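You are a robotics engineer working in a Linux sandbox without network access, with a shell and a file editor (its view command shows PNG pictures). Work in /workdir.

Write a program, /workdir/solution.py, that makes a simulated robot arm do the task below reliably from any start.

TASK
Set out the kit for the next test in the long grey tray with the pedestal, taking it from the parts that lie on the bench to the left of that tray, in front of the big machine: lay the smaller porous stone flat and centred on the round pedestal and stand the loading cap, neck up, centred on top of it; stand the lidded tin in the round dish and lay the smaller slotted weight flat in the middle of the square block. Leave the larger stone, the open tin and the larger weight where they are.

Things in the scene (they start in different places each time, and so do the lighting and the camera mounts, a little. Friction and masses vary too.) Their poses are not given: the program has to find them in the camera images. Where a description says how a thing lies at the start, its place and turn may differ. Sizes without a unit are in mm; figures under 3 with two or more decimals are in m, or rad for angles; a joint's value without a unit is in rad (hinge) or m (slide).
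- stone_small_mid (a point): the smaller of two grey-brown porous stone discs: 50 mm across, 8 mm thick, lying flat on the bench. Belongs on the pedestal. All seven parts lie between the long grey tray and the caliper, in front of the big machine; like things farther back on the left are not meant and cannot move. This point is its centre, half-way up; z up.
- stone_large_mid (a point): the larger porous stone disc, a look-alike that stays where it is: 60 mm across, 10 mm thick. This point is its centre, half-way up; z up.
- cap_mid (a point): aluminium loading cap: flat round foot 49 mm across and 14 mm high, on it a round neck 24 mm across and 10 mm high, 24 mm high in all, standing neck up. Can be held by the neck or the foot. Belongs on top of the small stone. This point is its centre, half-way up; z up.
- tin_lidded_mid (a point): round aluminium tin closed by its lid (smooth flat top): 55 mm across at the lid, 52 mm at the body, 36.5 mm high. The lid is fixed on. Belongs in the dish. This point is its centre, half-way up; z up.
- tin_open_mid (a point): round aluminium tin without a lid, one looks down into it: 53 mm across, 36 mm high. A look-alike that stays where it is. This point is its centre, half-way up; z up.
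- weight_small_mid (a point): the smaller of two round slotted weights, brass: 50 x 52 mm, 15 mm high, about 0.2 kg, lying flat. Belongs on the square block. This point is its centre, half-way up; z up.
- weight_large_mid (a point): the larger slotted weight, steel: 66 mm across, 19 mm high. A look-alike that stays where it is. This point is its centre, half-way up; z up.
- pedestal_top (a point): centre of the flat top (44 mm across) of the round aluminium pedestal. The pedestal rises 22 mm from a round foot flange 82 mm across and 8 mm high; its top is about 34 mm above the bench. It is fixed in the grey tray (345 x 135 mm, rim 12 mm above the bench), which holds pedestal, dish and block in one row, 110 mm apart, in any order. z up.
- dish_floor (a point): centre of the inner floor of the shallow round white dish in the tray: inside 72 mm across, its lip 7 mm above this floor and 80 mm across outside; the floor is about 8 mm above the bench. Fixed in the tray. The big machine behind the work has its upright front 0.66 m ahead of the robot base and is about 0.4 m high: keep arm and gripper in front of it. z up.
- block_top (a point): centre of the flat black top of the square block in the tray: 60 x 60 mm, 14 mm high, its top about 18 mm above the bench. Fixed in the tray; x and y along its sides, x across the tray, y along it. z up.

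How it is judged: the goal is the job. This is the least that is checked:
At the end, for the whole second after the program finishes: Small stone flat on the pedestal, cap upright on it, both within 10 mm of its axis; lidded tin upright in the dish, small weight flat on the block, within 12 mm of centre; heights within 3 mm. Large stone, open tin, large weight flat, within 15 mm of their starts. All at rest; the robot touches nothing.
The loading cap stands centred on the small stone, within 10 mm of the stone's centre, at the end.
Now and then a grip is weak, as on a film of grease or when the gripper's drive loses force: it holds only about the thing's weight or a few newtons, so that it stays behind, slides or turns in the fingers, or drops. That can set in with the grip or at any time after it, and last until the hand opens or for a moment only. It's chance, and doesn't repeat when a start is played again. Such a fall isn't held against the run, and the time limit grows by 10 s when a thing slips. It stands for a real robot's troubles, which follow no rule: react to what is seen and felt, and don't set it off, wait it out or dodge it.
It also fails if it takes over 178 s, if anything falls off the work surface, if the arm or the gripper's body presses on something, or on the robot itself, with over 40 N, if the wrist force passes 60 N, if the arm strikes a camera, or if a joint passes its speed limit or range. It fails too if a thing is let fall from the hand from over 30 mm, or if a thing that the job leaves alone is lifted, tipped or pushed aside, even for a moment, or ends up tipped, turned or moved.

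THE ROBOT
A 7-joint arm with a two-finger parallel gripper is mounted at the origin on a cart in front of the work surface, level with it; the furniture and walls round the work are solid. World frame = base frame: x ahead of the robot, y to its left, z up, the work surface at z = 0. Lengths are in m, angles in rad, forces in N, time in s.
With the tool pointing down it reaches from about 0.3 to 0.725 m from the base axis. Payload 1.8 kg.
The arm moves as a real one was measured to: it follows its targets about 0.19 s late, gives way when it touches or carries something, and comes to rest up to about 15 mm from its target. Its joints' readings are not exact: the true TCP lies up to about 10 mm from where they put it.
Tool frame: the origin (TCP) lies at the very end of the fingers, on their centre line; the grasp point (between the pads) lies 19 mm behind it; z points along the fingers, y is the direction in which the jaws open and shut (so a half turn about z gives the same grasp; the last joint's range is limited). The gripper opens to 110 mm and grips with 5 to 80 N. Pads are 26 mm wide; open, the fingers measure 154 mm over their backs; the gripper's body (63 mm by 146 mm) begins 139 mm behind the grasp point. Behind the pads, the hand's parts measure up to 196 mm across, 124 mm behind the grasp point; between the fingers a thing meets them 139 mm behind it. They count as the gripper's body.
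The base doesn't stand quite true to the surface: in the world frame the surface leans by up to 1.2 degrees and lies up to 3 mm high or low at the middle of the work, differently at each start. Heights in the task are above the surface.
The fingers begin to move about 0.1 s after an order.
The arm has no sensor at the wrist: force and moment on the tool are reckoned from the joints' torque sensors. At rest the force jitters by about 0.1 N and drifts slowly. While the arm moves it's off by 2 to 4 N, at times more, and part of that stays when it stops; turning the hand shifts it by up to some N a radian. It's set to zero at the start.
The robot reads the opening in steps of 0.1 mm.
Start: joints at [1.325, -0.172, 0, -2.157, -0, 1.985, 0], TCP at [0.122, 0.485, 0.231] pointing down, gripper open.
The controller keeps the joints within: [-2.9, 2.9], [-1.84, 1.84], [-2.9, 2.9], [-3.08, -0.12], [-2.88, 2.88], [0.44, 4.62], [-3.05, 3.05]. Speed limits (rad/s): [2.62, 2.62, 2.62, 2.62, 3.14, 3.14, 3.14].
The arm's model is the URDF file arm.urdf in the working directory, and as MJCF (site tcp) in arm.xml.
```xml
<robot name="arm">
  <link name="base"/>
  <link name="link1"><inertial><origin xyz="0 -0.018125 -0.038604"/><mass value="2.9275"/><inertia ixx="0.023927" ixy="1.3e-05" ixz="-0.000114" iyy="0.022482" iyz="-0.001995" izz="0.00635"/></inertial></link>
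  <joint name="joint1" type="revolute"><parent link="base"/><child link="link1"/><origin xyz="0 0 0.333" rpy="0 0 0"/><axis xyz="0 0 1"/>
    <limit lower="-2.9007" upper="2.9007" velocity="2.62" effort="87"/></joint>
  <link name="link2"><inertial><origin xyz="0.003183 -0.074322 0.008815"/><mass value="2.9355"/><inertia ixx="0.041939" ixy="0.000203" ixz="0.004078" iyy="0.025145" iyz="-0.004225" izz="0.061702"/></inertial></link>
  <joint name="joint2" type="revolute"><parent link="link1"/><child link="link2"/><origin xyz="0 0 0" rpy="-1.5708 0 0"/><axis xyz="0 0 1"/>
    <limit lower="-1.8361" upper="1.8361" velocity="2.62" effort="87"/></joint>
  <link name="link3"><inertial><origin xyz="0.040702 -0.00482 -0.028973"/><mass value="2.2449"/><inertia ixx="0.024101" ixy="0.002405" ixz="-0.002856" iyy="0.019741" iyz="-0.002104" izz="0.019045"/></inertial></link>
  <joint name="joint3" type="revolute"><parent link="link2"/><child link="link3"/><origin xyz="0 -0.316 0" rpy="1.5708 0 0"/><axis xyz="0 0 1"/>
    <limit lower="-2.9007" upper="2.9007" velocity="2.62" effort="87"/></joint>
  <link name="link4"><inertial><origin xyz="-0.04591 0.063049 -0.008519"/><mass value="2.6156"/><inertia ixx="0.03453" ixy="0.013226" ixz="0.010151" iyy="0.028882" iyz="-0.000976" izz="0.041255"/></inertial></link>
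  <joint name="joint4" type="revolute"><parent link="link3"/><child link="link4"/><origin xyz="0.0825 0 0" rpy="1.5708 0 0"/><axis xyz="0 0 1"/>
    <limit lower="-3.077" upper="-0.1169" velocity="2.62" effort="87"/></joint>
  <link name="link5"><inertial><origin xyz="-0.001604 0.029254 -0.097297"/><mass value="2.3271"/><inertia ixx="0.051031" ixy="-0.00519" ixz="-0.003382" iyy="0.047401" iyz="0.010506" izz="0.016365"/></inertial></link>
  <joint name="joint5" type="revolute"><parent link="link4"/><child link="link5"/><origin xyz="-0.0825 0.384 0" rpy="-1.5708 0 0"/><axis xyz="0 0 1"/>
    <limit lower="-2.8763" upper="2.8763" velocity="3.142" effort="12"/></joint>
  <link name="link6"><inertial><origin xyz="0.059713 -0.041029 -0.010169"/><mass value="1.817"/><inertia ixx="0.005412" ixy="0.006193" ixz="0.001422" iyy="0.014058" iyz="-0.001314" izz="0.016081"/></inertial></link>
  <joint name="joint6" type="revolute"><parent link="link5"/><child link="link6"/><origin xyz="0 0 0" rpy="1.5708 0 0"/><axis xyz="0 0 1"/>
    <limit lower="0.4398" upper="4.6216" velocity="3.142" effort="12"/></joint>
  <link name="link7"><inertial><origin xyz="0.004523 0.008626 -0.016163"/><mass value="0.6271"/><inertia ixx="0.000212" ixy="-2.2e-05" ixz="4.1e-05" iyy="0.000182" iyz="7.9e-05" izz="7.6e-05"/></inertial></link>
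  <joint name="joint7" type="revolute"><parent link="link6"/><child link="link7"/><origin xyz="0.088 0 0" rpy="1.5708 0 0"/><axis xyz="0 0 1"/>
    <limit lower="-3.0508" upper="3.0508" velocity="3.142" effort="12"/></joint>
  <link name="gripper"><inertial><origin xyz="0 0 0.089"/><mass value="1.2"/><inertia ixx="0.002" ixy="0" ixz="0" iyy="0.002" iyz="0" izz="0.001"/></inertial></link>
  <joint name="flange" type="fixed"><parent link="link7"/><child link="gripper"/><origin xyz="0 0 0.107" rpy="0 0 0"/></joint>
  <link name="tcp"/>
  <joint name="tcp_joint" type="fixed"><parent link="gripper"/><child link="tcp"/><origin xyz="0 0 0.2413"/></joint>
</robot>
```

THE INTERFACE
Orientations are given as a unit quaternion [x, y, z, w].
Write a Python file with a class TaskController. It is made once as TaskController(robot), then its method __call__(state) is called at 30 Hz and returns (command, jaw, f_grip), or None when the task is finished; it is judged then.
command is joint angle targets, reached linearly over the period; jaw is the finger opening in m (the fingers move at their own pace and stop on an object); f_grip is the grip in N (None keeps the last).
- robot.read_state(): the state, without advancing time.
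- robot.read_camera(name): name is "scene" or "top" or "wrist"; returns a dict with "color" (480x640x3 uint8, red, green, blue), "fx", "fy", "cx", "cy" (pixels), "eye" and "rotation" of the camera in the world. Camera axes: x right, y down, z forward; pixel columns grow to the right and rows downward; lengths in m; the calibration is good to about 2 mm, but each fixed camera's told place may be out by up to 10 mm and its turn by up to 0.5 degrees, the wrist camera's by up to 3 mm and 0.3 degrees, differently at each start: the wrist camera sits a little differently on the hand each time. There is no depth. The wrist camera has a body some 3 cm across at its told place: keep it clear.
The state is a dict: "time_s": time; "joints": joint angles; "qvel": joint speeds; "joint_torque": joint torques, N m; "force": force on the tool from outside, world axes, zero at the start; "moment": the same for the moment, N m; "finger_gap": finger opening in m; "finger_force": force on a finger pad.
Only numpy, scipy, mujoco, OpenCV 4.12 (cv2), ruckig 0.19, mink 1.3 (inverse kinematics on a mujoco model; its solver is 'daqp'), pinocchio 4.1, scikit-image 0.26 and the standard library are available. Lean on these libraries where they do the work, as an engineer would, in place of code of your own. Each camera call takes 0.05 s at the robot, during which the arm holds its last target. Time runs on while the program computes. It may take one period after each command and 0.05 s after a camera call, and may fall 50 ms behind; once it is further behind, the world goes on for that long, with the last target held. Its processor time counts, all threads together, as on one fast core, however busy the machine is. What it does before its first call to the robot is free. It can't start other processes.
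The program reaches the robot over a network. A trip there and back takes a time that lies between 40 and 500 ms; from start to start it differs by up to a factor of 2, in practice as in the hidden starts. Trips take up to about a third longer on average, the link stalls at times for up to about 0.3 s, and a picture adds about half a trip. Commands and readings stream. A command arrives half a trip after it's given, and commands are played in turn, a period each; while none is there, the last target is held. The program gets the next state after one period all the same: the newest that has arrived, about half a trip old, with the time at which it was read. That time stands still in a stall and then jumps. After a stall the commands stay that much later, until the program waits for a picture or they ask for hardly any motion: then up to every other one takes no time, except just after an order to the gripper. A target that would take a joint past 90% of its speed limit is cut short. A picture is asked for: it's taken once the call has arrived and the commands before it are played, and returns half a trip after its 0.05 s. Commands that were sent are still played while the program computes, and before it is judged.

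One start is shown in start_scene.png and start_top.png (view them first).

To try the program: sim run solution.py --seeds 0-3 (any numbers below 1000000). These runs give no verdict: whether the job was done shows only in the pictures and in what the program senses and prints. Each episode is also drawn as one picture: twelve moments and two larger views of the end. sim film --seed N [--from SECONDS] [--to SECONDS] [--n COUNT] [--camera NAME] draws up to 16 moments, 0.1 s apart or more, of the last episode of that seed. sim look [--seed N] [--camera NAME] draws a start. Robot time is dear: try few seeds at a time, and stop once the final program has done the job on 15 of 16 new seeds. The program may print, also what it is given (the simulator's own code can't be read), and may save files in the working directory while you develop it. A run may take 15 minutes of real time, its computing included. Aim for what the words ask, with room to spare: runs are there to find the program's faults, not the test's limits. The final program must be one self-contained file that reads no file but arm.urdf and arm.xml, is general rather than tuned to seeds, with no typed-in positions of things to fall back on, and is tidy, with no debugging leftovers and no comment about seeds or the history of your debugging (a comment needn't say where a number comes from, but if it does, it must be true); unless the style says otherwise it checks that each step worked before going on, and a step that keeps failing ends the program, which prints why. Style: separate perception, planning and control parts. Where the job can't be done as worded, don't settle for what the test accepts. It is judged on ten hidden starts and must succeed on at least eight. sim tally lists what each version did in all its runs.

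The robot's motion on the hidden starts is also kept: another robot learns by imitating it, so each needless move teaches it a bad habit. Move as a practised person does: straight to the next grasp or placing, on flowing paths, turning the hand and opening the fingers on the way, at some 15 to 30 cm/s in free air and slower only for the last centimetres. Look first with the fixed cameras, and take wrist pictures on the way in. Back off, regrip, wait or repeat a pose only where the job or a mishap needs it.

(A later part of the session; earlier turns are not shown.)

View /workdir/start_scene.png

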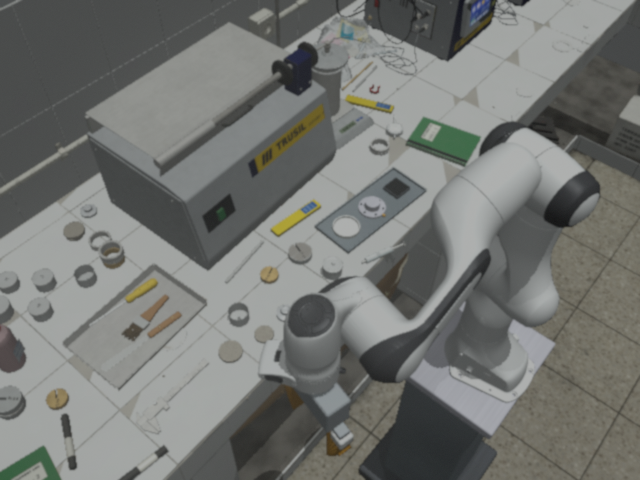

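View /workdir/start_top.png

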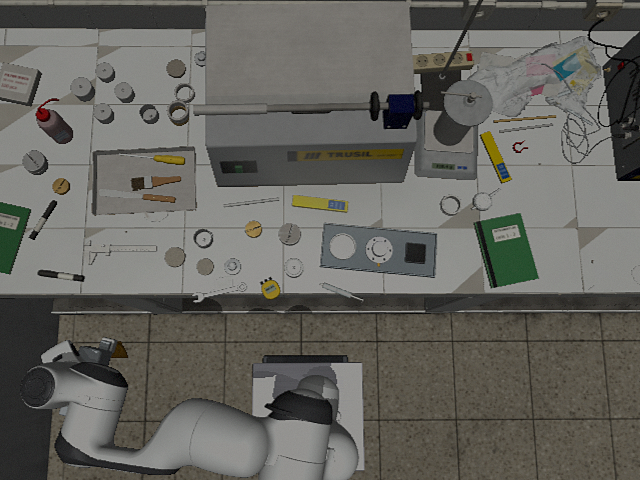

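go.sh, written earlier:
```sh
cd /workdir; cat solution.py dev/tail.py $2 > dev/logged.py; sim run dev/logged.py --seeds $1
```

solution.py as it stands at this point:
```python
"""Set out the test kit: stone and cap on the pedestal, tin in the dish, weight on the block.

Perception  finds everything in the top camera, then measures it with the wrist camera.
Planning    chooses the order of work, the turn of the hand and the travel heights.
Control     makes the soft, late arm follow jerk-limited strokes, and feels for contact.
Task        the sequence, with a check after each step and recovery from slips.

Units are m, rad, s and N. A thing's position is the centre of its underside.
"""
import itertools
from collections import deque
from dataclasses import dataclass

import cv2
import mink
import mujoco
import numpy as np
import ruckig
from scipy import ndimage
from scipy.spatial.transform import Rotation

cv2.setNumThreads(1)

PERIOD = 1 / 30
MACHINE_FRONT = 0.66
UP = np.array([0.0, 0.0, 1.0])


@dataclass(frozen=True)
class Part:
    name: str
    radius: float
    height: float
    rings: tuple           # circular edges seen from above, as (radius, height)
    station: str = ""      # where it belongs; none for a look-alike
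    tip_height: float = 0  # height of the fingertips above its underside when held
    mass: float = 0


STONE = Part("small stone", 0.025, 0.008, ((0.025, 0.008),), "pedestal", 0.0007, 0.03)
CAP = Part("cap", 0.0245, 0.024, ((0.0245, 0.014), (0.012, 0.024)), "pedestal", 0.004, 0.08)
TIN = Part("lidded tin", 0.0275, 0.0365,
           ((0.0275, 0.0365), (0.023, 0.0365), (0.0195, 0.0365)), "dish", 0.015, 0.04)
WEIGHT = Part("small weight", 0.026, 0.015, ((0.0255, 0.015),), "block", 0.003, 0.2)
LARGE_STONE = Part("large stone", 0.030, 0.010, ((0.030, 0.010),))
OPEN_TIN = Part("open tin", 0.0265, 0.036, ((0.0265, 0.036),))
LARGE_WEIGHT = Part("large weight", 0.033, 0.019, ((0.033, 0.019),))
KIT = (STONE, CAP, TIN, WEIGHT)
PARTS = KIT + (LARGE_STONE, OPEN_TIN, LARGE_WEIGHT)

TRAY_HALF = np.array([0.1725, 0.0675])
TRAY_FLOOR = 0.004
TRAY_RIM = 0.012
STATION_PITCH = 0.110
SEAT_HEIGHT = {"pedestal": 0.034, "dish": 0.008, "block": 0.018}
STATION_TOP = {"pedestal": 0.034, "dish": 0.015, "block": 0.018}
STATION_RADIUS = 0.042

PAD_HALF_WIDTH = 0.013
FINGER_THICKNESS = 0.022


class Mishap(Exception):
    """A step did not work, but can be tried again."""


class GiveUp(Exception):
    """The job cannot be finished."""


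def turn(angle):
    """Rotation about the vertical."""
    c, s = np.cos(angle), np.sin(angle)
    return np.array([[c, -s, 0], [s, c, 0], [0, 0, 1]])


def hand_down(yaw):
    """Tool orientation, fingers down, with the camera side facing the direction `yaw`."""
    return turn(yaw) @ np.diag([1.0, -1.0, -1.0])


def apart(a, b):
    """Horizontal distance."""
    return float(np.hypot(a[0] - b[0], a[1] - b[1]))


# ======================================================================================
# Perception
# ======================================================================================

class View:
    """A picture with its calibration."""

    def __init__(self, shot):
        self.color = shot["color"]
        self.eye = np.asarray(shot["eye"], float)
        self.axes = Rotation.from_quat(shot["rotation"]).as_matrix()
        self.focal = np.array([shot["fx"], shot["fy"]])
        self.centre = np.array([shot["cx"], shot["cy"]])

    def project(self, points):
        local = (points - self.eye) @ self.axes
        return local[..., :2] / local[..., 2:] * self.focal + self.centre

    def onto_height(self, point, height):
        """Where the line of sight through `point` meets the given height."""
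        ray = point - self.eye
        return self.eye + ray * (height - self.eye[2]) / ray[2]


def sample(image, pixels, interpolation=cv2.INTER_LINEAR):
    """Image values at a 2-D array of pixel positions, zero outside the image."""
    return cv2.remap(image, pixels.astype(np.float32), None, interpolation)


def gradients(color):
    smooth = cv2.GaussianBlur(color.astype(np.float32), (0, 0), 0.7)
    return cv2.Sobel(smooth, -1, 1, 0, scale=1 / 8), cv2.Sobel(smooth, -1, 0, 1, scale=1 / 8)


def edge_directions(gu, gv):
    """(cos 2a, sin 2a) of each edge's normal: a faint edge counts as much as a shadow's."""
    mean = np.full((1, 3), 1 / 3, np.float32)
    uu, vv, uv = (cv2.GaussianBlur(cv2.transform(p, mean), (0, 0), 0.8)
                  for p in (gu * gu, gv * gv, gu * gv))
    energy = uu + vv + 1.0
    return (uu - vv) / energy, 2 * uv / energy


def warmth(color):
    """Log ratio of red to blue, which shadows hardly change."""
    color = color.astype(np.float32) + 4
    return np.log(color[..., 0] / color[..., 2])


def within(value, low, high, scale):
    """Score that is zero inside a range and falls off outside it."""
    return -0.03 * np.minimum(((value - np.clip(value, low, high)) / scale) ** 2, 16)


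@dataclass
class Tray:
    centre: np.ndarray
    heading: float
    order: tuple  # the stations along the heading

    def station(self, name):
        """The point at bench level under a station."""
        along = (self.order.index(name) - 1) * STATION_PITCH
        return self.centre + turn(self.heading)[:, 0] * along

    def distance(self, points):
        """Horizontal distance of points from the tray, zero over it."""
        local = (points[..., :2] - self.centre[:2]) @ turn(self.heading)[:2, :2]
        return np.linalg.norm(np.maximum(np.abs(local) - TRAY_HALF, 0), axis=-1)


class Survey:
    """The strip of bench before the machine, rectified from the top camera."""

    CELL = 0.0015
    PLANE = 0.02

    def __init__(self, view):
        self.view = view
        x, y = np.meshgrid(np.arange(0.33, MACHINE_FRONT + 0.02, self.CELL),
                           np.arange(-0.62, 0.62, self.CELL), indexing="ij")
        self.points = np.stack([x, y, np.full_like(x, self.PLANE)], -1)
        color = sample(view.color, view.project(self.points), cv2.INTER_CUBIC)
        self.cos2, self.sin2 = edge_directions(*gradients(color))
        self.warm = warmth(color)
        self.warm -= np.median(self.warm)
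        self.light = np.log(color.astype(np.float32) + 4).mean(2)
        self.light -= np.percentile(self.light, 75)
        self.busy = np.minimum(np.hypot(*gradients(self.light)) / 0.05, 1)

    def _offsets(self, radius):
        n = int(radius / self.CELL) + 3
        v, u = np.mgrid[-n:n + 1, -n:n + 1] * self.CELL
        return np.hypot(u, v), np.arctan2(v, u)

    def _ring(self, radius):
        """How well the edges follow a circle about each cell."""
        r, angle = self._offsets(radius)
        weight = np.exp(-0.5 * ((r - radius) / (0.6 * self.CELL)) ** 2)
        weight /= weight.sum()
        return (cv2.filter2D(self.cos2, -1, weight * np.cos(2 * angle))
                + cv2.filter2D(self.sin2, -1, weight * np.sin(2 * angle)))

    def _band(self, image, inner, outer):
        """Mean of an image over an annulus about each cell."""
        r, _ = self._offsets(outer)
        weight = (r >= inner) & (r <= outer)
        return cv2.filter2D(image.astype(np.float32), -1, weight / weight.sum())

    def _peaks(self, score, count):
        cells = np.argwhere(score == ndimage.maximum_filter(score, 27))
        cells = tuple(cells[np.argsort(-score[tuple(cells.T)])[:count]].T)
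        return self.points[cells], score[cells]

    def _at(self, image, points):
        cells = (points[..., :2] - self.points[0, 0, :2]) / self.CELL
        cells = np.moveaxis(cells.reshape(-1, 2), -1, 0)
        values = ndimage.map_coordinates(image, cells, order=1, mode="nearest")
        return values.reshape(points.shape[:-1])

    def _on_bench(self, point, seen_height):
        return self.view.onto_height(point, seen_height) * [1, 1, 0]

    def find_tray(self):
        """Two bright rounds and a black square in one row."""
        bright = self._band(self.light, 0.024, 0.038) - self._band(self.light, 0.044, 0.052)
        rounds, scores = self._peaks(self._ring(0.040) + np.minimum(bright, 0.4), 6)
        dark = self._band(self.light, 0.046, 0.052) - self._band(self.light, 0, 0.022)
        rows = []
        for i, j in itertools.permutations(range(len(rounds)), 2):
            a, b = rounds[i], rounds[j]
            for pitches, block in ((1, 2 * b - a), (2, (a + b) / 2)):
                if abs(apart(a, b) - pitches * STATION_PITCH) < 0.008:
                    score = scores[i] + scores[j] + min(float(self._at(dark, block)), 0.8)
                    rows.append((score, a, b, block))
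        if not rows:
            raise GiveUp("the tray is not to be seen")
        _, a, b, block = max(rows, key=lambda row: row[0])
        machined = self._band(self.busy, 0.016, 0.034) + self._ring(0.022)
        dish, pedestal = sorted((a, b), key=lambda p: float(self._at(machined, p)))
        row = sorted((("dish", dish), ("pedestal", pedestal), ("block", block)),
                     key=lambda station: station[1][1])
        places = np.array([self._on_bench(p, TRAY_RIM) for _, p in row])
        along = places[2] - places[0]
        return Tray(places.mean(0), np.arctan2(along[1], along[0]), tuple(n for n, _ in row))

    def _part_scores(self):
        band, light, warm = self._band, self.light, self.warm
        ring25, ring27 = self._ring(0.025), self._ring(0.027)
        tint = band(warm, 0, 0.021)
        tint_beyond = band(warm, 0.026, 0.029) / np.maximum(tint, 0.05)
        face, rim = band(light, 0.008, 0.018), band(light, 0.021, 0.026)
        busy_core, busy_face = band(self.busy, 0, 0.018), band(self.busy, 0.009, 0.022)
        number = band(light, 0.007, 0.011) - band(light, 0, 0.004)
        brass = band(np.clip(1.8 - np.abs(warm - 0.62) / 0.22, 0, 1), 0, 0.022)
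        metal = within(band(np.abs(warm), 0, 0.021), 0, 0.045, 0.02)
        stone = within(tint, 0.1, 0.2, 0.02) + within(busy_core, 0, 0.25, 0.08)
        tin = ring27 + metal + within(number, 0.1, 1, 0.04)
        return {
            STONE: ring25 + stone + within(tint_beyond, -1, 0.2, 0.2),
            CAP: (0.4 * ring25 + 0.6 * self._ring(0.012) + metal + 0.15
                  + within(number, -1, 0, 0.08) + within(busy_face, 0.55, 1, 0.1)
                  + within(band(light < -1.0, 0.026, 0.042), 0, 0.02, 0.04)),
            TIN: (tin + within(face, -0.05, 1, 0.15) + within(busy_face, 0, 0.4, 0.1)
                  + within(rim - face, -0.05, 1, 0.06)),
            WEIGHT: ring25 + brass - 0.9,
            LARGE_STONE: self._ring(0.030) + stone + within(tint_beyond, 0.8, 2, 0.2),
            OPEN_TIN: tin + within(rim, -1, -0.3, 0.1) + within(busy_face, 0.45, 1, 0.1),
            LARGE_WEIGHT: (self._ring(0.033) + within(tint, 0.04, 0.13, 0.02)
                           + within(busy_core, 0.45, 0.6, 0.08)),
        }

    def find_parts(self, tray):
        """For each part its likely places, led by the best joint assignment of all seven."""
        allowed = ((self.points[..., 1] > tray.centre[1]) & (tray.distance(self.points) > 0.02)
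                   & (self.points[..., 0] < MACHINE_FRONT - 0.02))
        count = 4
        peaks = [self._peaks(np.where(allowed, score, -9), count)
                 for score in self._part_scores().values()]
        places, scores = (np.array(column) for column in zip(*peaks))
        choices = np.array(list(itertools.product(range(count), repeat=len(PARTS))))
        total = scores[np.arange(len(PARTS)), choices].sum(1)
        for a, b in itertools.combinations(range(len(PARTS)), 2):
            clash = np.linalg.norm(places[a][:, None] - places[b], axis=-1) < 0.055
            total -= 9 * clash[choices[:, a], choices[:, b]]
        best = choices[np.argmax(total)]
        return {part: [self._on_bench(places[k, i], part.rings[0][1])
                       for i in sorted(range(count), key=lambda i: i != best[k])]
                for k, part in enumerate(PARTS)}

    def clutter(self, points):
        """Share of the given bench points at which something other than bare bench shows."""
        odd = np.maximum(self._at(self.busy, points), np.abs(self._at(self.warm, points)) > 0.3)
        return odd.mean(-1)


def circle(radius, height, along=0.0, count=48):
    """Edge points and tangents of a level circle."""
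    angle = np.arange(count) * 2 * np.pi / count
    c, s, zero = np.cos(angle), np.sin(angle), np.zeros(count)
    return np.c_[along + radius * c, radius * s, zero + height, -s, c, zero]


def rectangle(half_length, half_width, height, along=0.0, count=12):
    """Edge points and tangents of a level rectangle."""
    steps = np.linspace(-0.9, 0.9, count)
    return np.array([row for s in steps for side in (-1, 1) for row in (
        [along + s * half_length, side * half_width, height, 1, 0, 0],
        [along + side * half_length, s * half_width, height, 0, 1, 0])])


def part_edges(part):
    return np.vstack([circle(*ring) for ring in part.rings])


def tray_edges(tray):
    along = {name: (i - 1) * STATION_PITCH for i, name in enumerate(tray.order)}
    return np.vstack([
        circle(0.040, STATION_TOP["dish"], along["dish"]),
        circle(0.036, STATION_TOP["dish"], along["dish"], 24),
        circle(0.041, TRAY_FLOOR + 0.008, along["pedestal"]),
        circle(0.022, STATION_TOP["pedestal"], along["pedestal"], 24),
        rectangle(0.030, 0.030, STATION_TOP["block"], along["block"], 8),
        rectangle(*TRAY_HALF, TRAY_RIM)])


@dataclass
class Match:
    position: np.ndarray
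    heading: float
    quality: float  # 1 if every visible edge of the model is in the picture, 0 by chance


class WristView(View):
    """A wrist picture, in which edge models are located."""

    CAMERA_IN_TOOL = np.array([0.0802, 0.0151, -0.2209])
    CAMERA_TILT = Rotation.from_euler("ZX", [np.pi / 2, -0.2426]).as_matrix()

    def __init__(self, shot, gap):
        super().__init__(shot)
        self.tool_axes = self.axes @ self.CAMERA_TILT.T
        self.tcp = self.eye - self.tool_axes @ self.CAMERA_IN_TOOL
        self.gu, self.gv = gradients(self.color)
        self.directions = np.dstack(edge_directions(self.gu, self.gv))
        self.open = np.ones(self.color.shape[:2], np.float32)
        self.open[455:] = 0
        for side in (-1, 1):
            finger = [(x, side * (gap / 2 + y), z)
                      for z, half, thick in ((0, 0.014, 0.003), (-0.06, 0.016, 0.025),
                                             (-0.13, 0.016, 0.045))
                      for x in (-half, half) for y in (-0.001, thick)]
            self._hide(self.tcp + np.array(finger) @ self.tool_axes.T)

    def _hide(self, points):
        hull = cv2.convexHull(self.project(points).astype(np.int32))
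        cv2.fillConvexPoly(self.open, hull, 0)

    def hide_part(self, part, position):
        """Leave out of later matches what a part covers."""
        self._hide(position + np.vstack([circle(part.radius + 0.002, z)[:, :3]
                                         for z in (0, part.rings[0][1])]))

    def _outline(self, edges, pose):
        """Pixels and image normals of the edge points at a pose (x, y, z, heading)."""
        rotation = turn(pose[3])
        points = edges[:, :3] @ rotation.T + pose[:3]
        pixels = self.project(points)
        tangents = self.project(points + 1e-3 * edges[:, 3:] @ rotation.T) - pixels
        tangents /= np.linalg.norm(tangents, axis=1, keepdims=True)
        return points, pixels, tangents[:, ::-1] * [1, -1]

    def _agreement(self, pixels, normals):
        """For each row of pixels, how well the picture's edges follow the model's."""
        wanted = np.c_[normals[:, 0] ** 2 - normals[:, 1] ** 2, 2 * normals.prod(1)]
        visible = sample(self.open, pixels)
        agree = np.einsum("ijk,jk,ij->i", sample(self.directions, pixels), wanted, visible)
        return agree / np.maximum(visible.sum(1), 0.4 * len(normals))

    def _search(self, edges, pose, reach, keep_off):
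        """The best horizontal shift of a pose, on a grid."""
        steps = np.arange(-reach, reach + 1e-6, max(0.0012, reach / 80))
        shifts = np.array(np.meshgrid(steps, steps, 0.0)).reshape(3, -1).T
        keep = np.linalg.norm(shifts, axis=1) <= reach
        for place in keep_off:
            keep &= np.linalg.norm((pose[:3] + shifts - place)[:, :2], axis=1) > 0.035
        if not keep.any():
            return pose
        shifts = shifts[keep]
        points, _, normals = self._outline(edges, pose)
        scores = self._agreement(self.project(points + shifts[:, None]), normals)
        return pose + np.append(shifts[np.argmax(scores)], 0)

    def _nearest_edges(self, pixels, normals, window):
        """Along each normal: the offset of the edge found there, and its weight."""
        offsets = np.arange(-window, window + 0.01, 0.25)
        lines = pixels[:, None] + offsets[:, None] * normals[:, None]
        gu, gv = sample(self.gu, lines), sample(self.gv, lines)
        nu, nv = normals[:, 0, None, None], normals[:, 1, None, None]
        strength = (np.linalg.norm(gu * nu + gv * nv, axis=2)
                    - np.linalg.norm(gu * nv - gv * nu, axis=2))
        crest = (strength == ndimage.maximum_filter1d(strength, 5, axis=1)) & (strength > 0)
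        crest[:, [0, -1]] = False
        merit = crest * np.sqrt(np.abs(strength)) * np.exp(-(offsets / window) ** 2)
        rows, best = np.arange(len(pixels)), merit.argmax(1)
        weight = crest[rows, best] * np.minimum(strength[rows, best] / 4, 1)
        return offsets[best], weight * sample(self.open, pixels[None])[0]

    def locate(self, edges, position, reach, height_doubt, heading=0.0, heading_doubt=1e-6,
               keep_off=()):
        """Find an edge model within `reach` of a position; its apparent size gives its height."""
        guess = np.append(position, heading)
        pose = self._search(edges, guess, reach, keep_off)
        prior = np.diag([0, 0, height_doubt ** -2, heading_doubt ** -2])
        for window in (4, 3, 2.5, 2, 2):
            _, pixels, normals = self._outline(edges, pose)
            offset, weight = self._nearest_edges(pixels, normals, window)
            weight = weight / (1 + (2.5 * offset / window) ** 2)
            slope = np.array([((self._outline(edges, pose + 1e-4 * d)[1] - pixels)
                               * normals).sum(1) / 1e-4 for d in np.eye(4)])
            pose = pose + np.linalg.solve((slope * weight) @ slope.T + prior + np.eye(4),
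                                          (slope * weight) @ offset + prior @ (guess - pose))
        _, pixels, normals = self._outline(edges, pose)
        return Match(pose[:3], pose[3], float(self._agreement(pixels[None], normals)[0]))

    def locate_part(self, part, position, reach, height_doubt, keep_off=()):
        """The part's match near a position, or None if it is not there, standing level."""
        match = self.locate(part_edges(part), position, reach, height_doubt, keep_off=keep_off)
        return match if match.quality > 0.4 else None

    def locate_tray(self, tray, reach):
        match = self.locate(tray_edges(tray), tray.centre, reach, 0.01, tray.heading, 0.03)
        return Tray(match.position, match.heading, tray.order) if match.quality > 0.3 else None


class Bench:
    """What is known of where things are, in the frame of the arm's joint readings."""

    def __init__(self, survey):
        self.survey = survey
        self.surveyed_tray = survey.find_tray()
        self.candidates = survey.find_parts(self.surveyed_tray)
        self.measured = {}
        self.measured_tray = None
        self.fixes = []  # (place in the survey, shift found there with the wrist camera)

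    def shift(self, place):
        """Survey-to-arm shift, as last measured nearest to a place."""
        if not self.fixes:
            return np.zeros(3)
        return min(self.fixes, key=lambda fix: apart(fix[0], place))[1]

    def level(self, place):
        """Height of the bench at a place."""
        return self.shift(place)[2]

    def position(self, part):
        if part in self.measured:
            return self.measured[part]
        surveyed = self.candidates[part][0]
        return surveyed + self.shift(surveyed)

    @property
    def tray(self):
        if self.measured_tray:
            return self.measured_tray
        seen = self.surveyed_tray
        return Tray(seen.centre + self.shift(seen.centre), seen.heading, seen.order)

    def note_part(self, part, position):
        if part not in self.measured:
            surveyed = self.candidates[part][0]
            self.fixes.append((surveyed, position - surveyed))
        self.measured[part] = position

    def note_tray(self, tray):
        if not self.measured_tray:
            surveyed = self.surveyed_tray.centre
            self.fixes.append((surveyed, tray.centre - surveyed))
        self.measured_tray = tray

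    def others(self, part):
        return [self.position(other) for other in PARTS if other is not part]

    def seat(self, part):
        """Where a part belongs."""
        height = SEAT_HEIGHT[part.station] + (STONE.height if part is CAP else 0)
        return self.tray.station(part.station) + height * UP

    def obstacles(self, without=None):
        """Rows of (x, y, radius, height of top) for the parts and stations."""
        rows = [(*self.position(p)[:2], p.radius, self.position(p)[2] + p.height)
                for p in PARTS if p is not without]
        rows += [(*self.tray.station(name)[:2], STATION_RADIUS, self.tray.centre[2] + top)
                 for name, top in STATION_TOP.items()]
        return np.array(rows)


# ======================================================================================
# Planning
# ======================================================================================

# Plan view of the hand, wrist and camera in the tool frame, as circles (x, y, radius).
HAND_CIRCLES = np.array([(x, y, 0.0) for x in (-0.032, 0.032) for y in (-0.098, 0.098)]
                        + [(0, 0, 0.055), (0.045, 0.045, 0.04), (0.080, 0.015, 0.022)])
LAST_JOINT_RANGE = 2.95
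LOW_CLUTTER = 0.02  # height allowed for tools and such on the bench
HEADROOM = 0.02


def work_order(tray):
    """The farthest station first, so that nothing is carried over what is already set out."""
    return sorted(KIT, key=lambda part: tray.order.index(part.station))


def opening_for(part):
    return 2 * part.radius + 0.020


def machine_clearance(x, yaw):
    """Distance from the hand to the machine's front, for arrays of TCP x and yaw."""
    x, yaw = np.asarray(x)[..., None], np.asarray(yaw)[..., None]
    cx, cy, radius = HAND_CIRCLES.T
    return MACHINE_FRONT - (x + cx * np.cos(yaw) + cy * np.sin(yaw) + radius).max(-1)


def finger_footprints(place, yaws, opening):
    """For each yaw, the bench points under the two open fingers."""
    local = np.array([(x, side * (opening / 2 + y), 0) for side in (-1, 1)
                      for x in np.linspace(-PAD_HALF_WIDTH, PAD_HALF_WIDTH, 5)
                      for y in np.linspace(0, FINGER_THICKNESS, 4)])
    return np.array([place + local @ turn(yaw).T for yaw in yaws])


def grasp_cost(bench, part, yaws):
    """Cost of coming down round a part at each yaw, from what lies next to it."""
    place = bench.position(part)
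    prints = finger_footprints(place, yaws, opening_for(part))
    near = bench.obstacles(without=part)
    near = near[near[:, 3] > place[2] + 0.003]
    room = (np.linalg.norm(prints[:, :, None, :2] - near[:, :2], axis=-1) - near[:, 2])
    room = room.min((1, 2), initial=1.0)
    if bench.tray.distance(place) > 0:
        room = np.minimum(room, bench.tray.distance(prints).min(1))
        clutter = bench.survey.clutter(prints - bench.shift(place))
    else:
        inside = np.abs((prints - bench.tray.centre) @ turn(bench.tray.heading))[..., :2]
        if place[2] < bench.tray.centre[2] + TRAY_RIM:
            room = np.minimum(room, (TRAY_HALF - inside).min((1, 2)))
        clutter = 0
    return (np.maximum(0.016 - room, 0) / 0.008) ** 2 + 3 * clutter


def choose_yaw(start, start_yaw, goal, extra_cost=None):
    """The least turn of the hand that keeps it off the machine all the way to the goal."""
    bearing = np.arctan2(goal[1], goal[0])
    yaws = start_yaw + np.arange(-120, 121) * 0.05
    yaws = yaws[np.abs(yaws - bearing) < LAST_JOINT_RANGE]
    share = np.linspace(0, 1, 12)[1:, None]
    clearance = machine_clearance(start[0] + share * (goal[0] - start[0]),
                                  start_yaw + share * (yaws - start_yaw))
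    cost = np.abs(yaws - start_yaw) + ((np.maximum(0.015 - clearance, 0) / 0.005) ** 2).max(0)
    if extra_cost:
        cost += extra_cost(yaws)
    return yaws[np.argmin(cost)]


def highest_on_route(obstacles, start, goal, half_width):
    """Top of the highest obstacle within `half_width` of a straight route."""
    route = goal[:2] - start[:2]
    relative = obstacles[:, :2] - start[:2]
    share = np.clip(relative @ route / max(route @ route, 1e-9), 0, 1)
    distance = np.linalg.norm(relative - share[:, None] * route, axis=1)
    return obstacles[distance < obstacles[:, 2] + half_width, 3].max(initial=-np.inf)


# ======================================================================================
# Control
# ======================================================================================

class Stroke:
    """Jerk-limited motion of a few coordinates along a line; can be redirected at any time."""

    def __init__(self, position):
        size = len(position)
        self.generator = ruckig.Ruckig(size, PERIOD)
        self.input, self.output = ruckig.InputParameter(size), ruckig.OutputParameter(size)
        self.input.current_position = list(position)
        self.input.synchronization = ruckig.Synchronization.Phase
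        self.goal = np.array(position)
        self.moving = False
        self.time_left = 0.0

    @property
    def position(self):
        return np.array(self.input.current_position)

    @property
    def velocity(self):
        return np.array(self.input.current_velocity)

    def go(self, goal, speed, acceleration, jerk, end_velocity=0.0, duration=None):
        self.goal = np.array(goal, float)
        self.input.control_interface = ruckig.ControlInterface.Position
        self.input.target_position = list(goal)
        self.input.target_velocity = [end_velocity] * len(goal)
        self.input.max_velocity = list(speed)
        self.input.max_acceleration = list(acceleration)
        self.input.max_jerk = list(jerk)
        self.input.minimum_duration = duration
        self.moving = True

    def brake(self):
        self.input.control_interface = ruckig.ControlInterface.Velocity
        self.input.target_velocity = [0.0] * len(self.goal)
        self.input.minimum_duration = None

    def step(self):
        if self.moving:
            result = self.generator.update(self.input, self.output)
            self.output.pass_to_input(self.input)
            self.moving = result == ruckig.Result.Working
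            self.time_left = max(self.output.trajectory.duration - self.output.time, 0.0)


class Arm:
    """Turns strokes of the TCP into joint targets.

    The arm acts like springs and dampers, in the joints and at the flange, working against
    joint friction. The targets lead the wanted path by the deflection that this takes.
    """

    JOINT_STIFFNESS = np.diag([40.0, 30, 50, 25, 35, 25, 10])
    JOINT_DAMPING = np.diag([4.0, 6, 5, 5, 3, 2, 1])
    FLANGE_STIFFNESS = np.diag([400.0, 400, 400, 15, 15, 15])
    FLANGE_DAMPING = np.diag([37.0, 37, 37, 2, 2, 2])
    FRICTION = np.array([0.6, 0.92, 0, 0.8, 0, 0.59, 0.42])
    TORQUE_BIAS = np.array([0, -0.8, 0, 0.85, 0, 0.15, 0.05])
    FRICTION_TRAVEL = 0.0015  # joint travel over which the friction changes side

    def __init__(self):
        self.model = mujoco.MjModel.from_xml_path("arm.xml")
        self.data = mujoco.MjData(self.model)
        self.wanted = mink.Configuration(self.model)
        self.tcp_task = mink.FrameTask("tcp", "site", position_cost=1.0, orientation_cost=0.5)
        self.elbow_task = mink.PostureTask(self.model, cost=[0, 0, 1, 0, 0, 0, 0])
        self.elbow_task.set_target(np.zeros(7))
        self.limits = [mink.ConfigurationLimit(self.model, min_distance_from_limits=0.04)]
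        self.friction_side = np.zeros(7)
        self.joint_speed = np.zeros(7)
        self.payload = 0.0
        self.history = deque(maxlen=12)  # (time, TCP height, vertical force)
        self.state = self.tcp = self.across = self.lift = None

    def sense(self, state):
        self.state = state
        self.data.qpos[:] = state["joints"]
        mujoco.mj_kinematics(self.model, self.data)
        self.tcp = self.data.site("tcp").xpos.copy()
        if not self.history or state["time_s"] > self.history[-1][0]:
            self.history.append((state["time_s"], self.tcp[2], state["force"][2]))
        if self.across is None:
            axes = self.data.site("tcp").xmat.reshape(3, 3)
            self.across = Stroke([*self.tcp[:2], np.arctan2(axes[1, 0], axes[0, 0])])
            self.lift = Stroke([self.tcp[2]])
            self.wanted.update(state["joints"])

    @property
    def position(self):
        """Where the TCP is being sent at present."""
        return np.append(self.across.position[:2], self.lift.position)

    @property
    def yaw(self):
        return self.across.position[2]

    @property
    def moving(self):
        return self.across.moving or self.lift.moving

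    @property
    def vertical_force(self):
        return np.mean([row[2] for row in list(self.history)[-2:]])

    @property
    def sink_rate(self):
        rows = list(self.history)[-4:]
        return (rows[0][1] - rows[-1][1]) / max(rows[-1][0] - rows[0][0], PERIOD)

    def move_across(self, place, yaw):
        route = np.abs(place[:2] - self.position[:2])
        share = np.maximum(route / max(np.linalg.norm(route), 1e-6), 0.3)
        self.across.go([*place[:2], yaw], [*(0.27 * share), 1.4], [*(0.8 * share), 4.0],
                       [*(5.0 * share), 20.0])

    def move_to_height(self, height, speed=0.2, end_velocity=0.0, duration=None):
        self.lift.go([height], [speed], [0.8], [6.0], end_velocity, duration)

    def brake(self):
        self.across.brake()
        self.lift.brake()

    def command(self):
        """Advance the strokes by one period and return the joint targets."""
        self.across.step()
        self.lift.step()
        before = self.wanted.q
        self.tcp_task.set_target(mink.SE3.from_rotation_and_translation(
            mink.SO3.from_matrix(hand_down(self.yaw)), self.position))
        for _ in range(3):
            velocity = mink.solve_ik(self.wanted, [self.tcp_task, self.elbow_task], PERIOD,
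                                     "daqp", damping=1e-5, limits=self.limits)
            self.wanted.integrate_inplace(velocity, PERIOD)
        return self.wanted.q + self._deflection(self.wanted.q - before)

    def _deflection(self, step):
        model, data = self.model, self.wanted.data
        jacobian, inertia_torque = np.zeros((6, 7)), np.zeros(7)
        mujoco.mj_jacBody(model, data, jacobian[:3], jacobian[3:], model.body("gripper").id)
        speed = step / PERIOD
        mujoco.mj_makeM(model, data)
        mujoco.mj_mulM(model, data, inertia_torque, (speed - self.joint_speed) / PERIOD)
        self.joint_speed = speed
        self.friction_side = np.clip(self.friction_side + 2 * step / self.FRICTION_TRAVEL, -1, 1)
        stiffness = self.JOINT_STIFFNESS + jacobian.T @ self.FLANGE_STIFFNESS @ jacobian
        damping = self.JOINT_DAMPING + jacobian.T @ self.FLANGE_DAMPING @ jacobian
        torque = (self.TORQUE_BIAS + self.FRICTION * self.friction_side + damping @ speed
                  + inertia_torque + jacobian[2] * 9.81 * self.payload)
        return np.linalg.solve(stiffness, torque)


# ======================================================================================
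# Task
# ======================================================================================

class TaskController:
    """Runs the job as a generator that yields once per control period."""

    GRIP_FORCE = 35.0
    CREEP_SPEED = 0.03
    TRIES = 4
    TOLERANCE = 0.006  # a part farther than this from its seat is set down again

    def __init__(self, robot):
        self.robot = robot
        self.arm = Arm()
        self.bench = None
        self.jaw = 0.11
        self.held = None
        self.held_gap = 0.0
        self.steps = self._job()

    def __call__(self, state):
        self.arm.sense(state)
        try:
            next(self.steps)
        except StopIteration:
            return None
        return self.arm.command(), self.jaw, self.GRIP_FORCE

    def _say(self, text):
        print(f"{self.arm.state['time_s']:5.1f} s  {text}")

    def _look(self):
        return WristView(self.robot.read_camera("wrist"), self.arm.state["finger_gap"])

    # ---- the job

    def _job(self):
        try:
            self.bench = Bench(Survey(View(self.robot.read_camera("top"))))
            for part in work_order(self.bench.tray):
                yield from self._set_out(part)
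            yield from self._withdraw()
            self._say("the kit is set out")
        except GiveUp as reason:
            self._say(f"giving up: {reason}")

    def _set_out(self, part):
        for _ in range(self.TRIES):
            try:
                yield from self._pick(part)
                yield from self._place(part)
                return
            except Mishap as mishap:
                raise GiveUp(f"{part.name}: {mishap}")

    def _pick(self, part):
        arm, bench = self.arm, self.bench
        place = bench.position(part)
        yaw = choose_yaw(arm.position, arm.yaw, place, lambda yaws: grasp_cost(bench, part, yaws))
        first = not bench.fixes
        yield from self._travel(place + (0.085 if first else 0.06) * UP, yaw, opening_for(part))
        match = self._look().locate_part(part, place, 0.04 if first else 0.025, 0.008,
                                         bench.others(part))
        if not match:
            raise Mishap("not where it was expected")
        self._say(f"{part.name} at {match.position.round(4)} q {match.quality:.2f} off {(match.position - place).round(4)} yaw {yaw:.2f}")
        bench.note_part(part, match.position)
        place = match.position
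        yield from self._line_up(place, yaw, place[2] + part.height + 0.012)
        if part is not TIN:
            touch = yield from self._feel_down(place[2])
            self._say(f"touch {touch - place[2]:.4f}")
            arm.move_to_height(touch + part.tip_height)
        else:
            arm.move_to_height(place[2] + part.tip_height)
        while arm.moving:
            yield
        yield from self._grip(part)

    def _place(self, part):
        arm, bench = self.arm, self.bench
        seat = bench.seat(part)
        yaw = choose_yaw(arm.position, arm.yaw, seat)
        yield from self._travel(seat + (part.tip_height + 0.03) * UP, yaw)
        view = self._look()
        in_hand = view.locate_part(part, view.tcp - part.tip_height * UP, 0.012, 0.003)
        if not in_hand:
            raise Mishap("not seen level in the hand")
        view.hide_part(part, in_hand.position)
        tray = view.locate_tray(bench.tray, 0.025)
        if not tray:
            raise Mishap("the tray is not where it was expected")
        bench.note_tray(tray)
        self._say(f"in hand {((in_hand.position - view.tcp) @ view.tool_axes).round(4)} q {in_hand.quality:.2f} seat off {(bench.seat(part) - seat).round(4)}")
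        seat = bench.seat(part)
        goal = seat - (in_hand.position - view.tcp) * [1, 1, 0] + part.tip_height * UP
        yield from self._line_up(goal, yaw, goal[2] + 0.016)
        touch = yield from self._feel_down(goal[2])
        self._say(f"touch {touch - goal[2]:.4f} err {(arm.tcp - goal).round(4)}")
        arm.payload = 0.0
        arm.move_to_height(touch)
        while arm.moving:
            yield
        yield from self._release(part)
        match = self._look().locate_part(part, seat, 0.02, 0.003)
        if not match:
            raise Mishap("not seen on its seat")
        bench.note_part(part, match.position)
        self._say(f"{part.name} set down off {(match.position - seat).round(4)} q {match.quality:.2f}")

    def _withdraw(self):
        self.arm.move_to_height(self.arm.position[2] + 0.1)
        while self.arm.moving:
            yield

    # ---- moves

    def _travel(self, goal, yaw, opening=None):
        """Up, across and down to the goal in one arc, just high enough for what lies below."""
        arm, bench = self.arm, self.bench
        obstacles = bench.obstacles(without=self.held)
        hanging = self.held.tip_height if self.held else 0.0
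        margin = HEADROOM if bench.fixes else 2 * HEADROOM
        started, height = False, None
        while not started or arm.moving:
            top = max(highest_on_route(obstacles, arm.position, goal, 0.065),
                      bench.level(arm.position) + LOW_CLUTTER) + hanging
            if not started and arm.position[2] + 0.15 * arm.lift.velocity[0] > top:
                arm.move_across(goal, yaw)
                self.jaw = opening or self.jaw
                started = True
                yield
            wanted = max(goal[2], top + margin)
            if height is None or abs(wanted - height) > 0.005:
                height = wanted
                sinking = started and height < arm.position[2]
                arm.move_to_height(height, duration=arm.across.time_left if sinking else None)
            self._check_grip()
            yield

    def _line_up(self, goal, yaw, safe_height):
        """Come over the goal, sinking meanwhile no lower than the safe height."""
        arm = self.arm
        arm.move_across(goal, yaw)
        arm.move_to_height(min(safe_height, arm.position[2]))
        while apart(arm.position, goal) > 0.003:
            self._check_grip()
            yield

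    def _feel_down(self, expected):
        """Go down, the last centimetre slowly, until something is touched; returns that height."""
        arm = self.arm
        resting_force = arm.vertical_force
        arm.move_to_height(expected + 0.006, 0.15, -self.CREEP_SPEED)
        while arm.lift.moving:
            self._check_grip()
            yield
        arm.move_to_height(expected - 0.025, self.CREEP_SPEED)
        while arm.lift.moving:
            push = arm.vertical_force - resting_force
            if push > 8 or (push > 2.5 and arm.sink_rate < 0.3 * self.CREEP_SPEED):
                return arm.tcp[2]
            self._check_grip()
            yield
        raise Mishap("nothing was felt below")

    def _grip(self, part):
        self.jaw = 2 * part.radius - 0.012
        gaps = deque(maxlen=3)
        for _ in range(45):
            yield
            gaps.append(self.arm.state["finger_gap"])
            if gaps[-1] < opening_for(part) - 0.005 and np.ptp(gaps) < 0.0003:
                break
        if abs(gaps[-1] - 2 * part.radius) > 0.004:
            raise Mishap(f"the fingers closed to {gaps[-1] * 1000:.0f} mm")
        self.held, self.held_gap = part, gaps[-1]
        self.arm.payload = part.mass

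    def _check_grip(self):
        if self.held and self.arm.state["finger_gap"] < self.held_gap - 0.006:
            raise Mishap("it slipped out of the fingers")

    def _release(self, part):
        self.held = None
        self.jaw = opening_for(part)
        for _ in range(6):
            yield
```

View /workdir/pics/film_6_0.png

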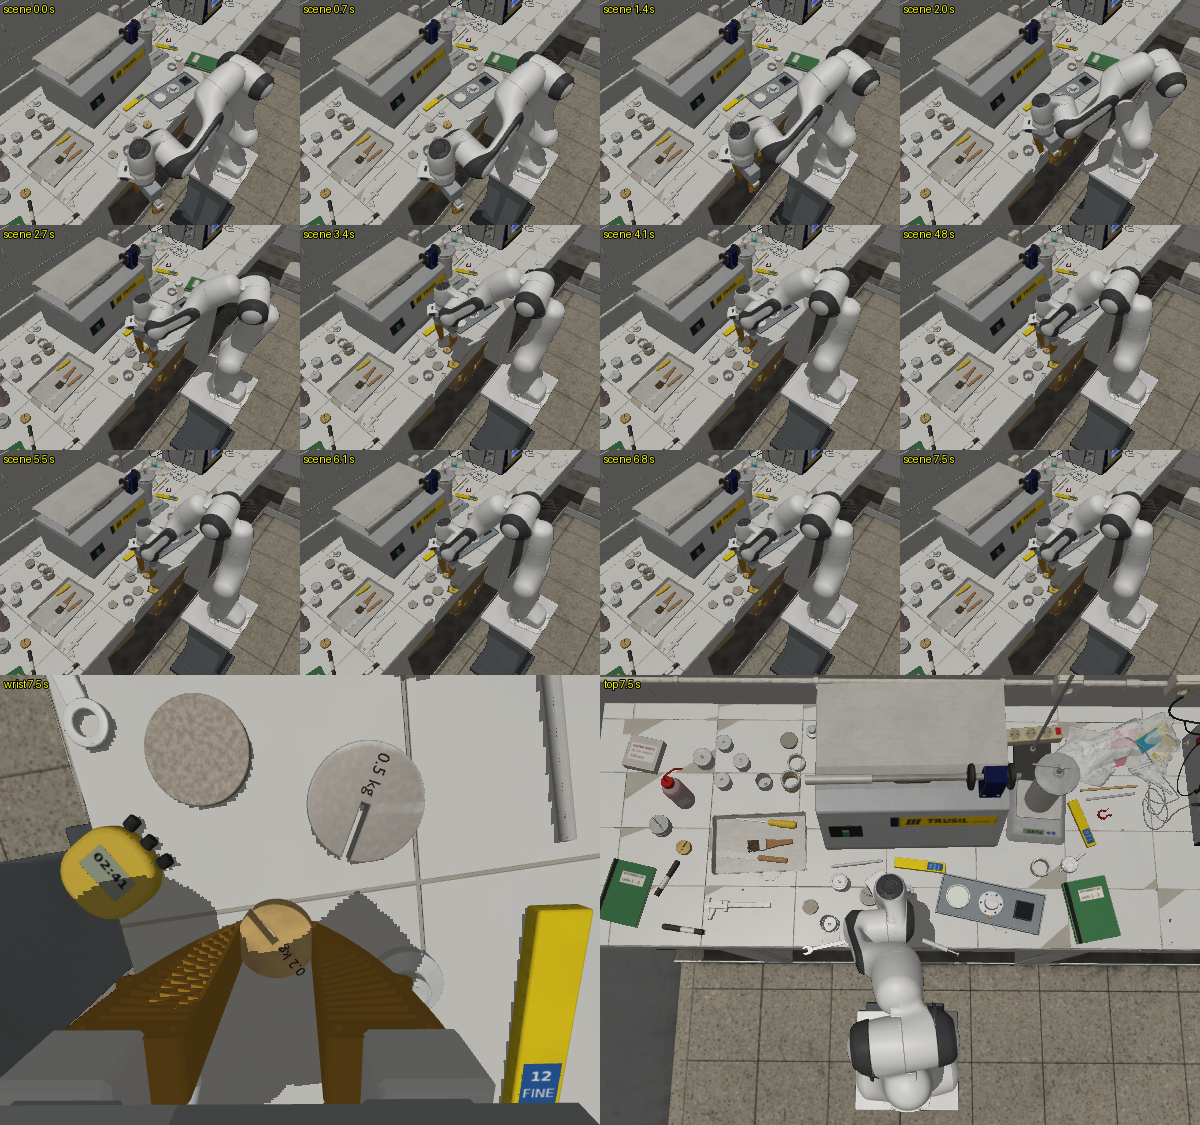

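```bash
cd /workdir; python - <<'E'
s=open('solution.py').read()
s=s.replace("GRIP_FORCE = 35.0","GRIP_FORCE = 25.0")
s=s.replace("self.jaw = 2 * part.radius - 0.012","self.jaw = 2 * part.radius - 0.018")
s=s.replace("if abs(gaps[-1] - 2 * part.radius) > 0.004:","if not -0.008 < gaps[-1] - 2 * part.radius < 0.0025:")
s=s.replace("< self.held_gap - 0.006:","< 2 * self.held.radius - 0.011:")
s=s.replace("""        arm.move_to_height(expected - 0.025, self.CREEP_SPEED)
        while arm.lift.moving:
            push = arm.vertical_force - resting_force
            if push > 8 or (push > 2.5 and arm.sink_rate < 0.3 * self.CREEP_SPEED):
                return arm.tcp[2]
            self._check_grip()
            yield
""","""        for depth, speed in ((0.002, self.CREEP_SPEED), (0.025, 0.012)):
            arm.move_to_height(expected - depth, speed, -0.012)
            while arm.lift.moving:
                push = arm.vertical_force - resting_force
                if self.held:
                    touching = push > 8 or (push > 2.0 and arm.sink_rate < 0.005)
                else:
                    touching = push > 8 or arm.state["finger_force"] > 1.0
                if touching:
                    return arm.tcp[2]
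                self._check_grip()
                yield
""")
s=s.replace("FRICTION = np.array([0.6,","FRICTION = np.array([0.4,")
open('solution.py','w').write(s)
E
bash dev/go.sh 0-2
```

```text
seed 0: ran (42.07 s, 0.25 s of it while the program computed)
  peaks (forces smoothed over 0.04 s; joint_speed as a share of its limit): {'wrist_N': 6.49, 'joint_speed': 0.26}
  printed:
      3.0 s  small weight at [0.4619 0.0479 0.0079] q 0.85 off [ 0.0021 -0.0042  0.0079] yaw 1.42
      4.8 s  touch -0.0016
      8.3 s  in hand [ 0.0041  0.0006 -0.0007] q 0.84 seat off [-0.0003 -0.0055 -0.0069]
      9.7 s  touch 0.0029 err [-0.0009 -0.001   0.0029]
     10.4 s  small weight set down off [-0.0011 -0.0011  0.0058] q 0.86
     14.1 s  small stone at [0.4916 0.3193 0.012 ] q 0.88 off [-0.0001  0.0038  0.004 ] yaw 1.42
     15.7 s  touch -0.0017
     19.6 s  in hand [ 0.0018  0.0004 -0.0002] q 0.84 seat off [ 0.0021  0.001  -0.0008]
     20.9 s  touch 0.0043 err [-0.0004 -0.0004  0.0043]
     21.5 s  small stone set down off [-0.0002 -0.0007  0.0053] q 0.85
     23.6 s  cap at [0.5432 0.0011 0.0049] q 0.81 off [-0.0002  0.0073 -0.0031] yaw 1.42
     25.4 s  touch 0.0010
     28.2 s  in hand [0.0027 0.0002 0.0035] q 0.66 seat off [0.0002 0.     0.0001]
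     29.6 s  touch 0.0034 err [-0.0008 -0.0001  0.0034]
     30.1 s  cap set down off [-0.0011 -0.0001  0.0031] q 0.67
     33.3 s  lidded tin at [0.5711 0.2197 0.0094] q 0.42 off [ 0.0027 -0.0008 -0.0026] yaw 2.62
     37.3 s  in hand [ 0.0012 -0.0002  0.0139] q 0.53 seat off [0.0032 0.0018 0.0003]
     38.7 s  touch 0.0030 err [-0.0009 -0.0019  0.003 ]
     39.2 s  lidded tin set down off [-0.001  -0.0014  0.004 ] q 0.55
     40.5 s  the kit is set out
    data/r_214440520.pkl
seed 1: ran (36.77 s, 0.26 s of it while the program computed)
  peaks (forces smoothed over 0.04 s; joint_speed as a share of its limit): {'wrist_N': 7.88, 'joint_speed': 0.22}
  printed:
      2.6 s  lidded tin at [0.5536 0.3176 0.0043] q 0.60 off [ 0.0167 -0.0133  0.0043] yaw 1.32
      7.3 s  in hand [ 0.0012 -0.0028  0.0156] q 0.67 seat off [-0.0078 -0.0102 -0.0015]
      8.6 s  touch 0.0013 err [-0.0009 -0.0013  0.0013]
      9.2 s  lidded tin set down off [-0.0004 -0.0003  0.0017] q 0.65
     11.6 s  small weight at [0.5458 0.077  0.0038] q 0.83 off [ 0.0016 -0.0039 -0.0004] yaw 1.02
     13.1 s  touch -0.0015
     15.9 s  in hand [-0.004  -0.0035  0.0096] q 0.92 seat off [ 0.0008  0.003  -0.0032]
     17.0 s  touch 0.0040 err [-0.0006 -0.002   0.004 ]
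     17.6 s  small weight set down off [-0.0008 -0.0019 -0.0025] q 0.94
     20.0 s  small stone at [0.4426 0.1739 0.0063] q 0.93 off [-0.0018  0.0044  0.0025] yaw 1.02
     21.5 s  touch -0.0028
     24.1 s  in hand [ 0.001  -0.0021 -0.0005] q 0.83 seat off [0.0023 0.0012 0.0037]
     25.2 s  touch 0.0014 err [ 0.     -0.0008  0.0014]
     25.7 s  small stone set down off [-0.0019 -0.0031 -0.0026] q 0.89
     27.9 s  cap at [ 4.653e-01  2.812e-01 -2.000e-04] q 0.74 off [-0.0007 -0.0045 -0.0045] yaw 1.02
     29.4 s  touch 0.0036
     32.4 s  in hand [ 0.0009 -0.0031  0.0065] q 0.81 seat off [ 0.0002 -0.0002 -0.0004]
     33.6 s  touch 0.0008 err [-0.0005 -0.0009  0.0008]
     34.1 s  cap set down off [-0.0002 -0.0012 -0.0007] q 0.80
     35.3 s  the kit is set out
    data/r_214438759.pkl
seed 2: ran (28.67 s, 0.28 s of it while the program computed)
  peaks (forces smoothed over 0.04 s; joint_speed as a share of its limit): {'wrist_N': 5.37, 'joint_speed': 0.26}
  printed:
      2.8 s  lidded tin at [0.4893 0.2074 0.003 ] q 0.80 off [ 0.0004 -0.0089  0.003 ] yaw 1.57
      7.7 s  in hand [ 0.0023 -0.0005  0.0132] q 0.76 seat off [-0.007  -0.0062 -0.0075]
      9.1 s  touch -0.0010 err [-0.001  -0.0011 -0.001 ]
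      9.6 s  lidded tin set down off [-0.001   0.0002  0.0012] q 0.74
     13.7 s  small stone at [0.5    0.3645 0.0041] q 0.85 off [-0.0052  0.0007  0.0011] yaw 0.87
     14.9 s  touch 0.0042
     19.0 s  in hand [0.0021 0.0001 0.0017] q 0.91 seat off [0.0003 0.0007 0.0011]
     20.8 s  touch -0.0025 err [-0.0004 -0.0008 -0.0025]
     21.4 s  small stone set down off [-0.0035 -0.0024 -0.003 ] q 0.88
     24.7 s  cap at [0.6061 0.3006 0.0042] q 0.72 off [0.002  0.0082 0.0001] yaw 3.27
     26.1 s  touch 0.0039
     27.1 s  giving up: cap: the fingers closed to 39 mm
    data/r_214435702.pkl
seed 0 drawn, picture: /workdir/pics/film_9_0.png
seed 1 drawn, picture: /workdir/pics/film_9_1.png
seed 2 drawn, picture: /workdir/pics/film_9_2.png
3 run
```

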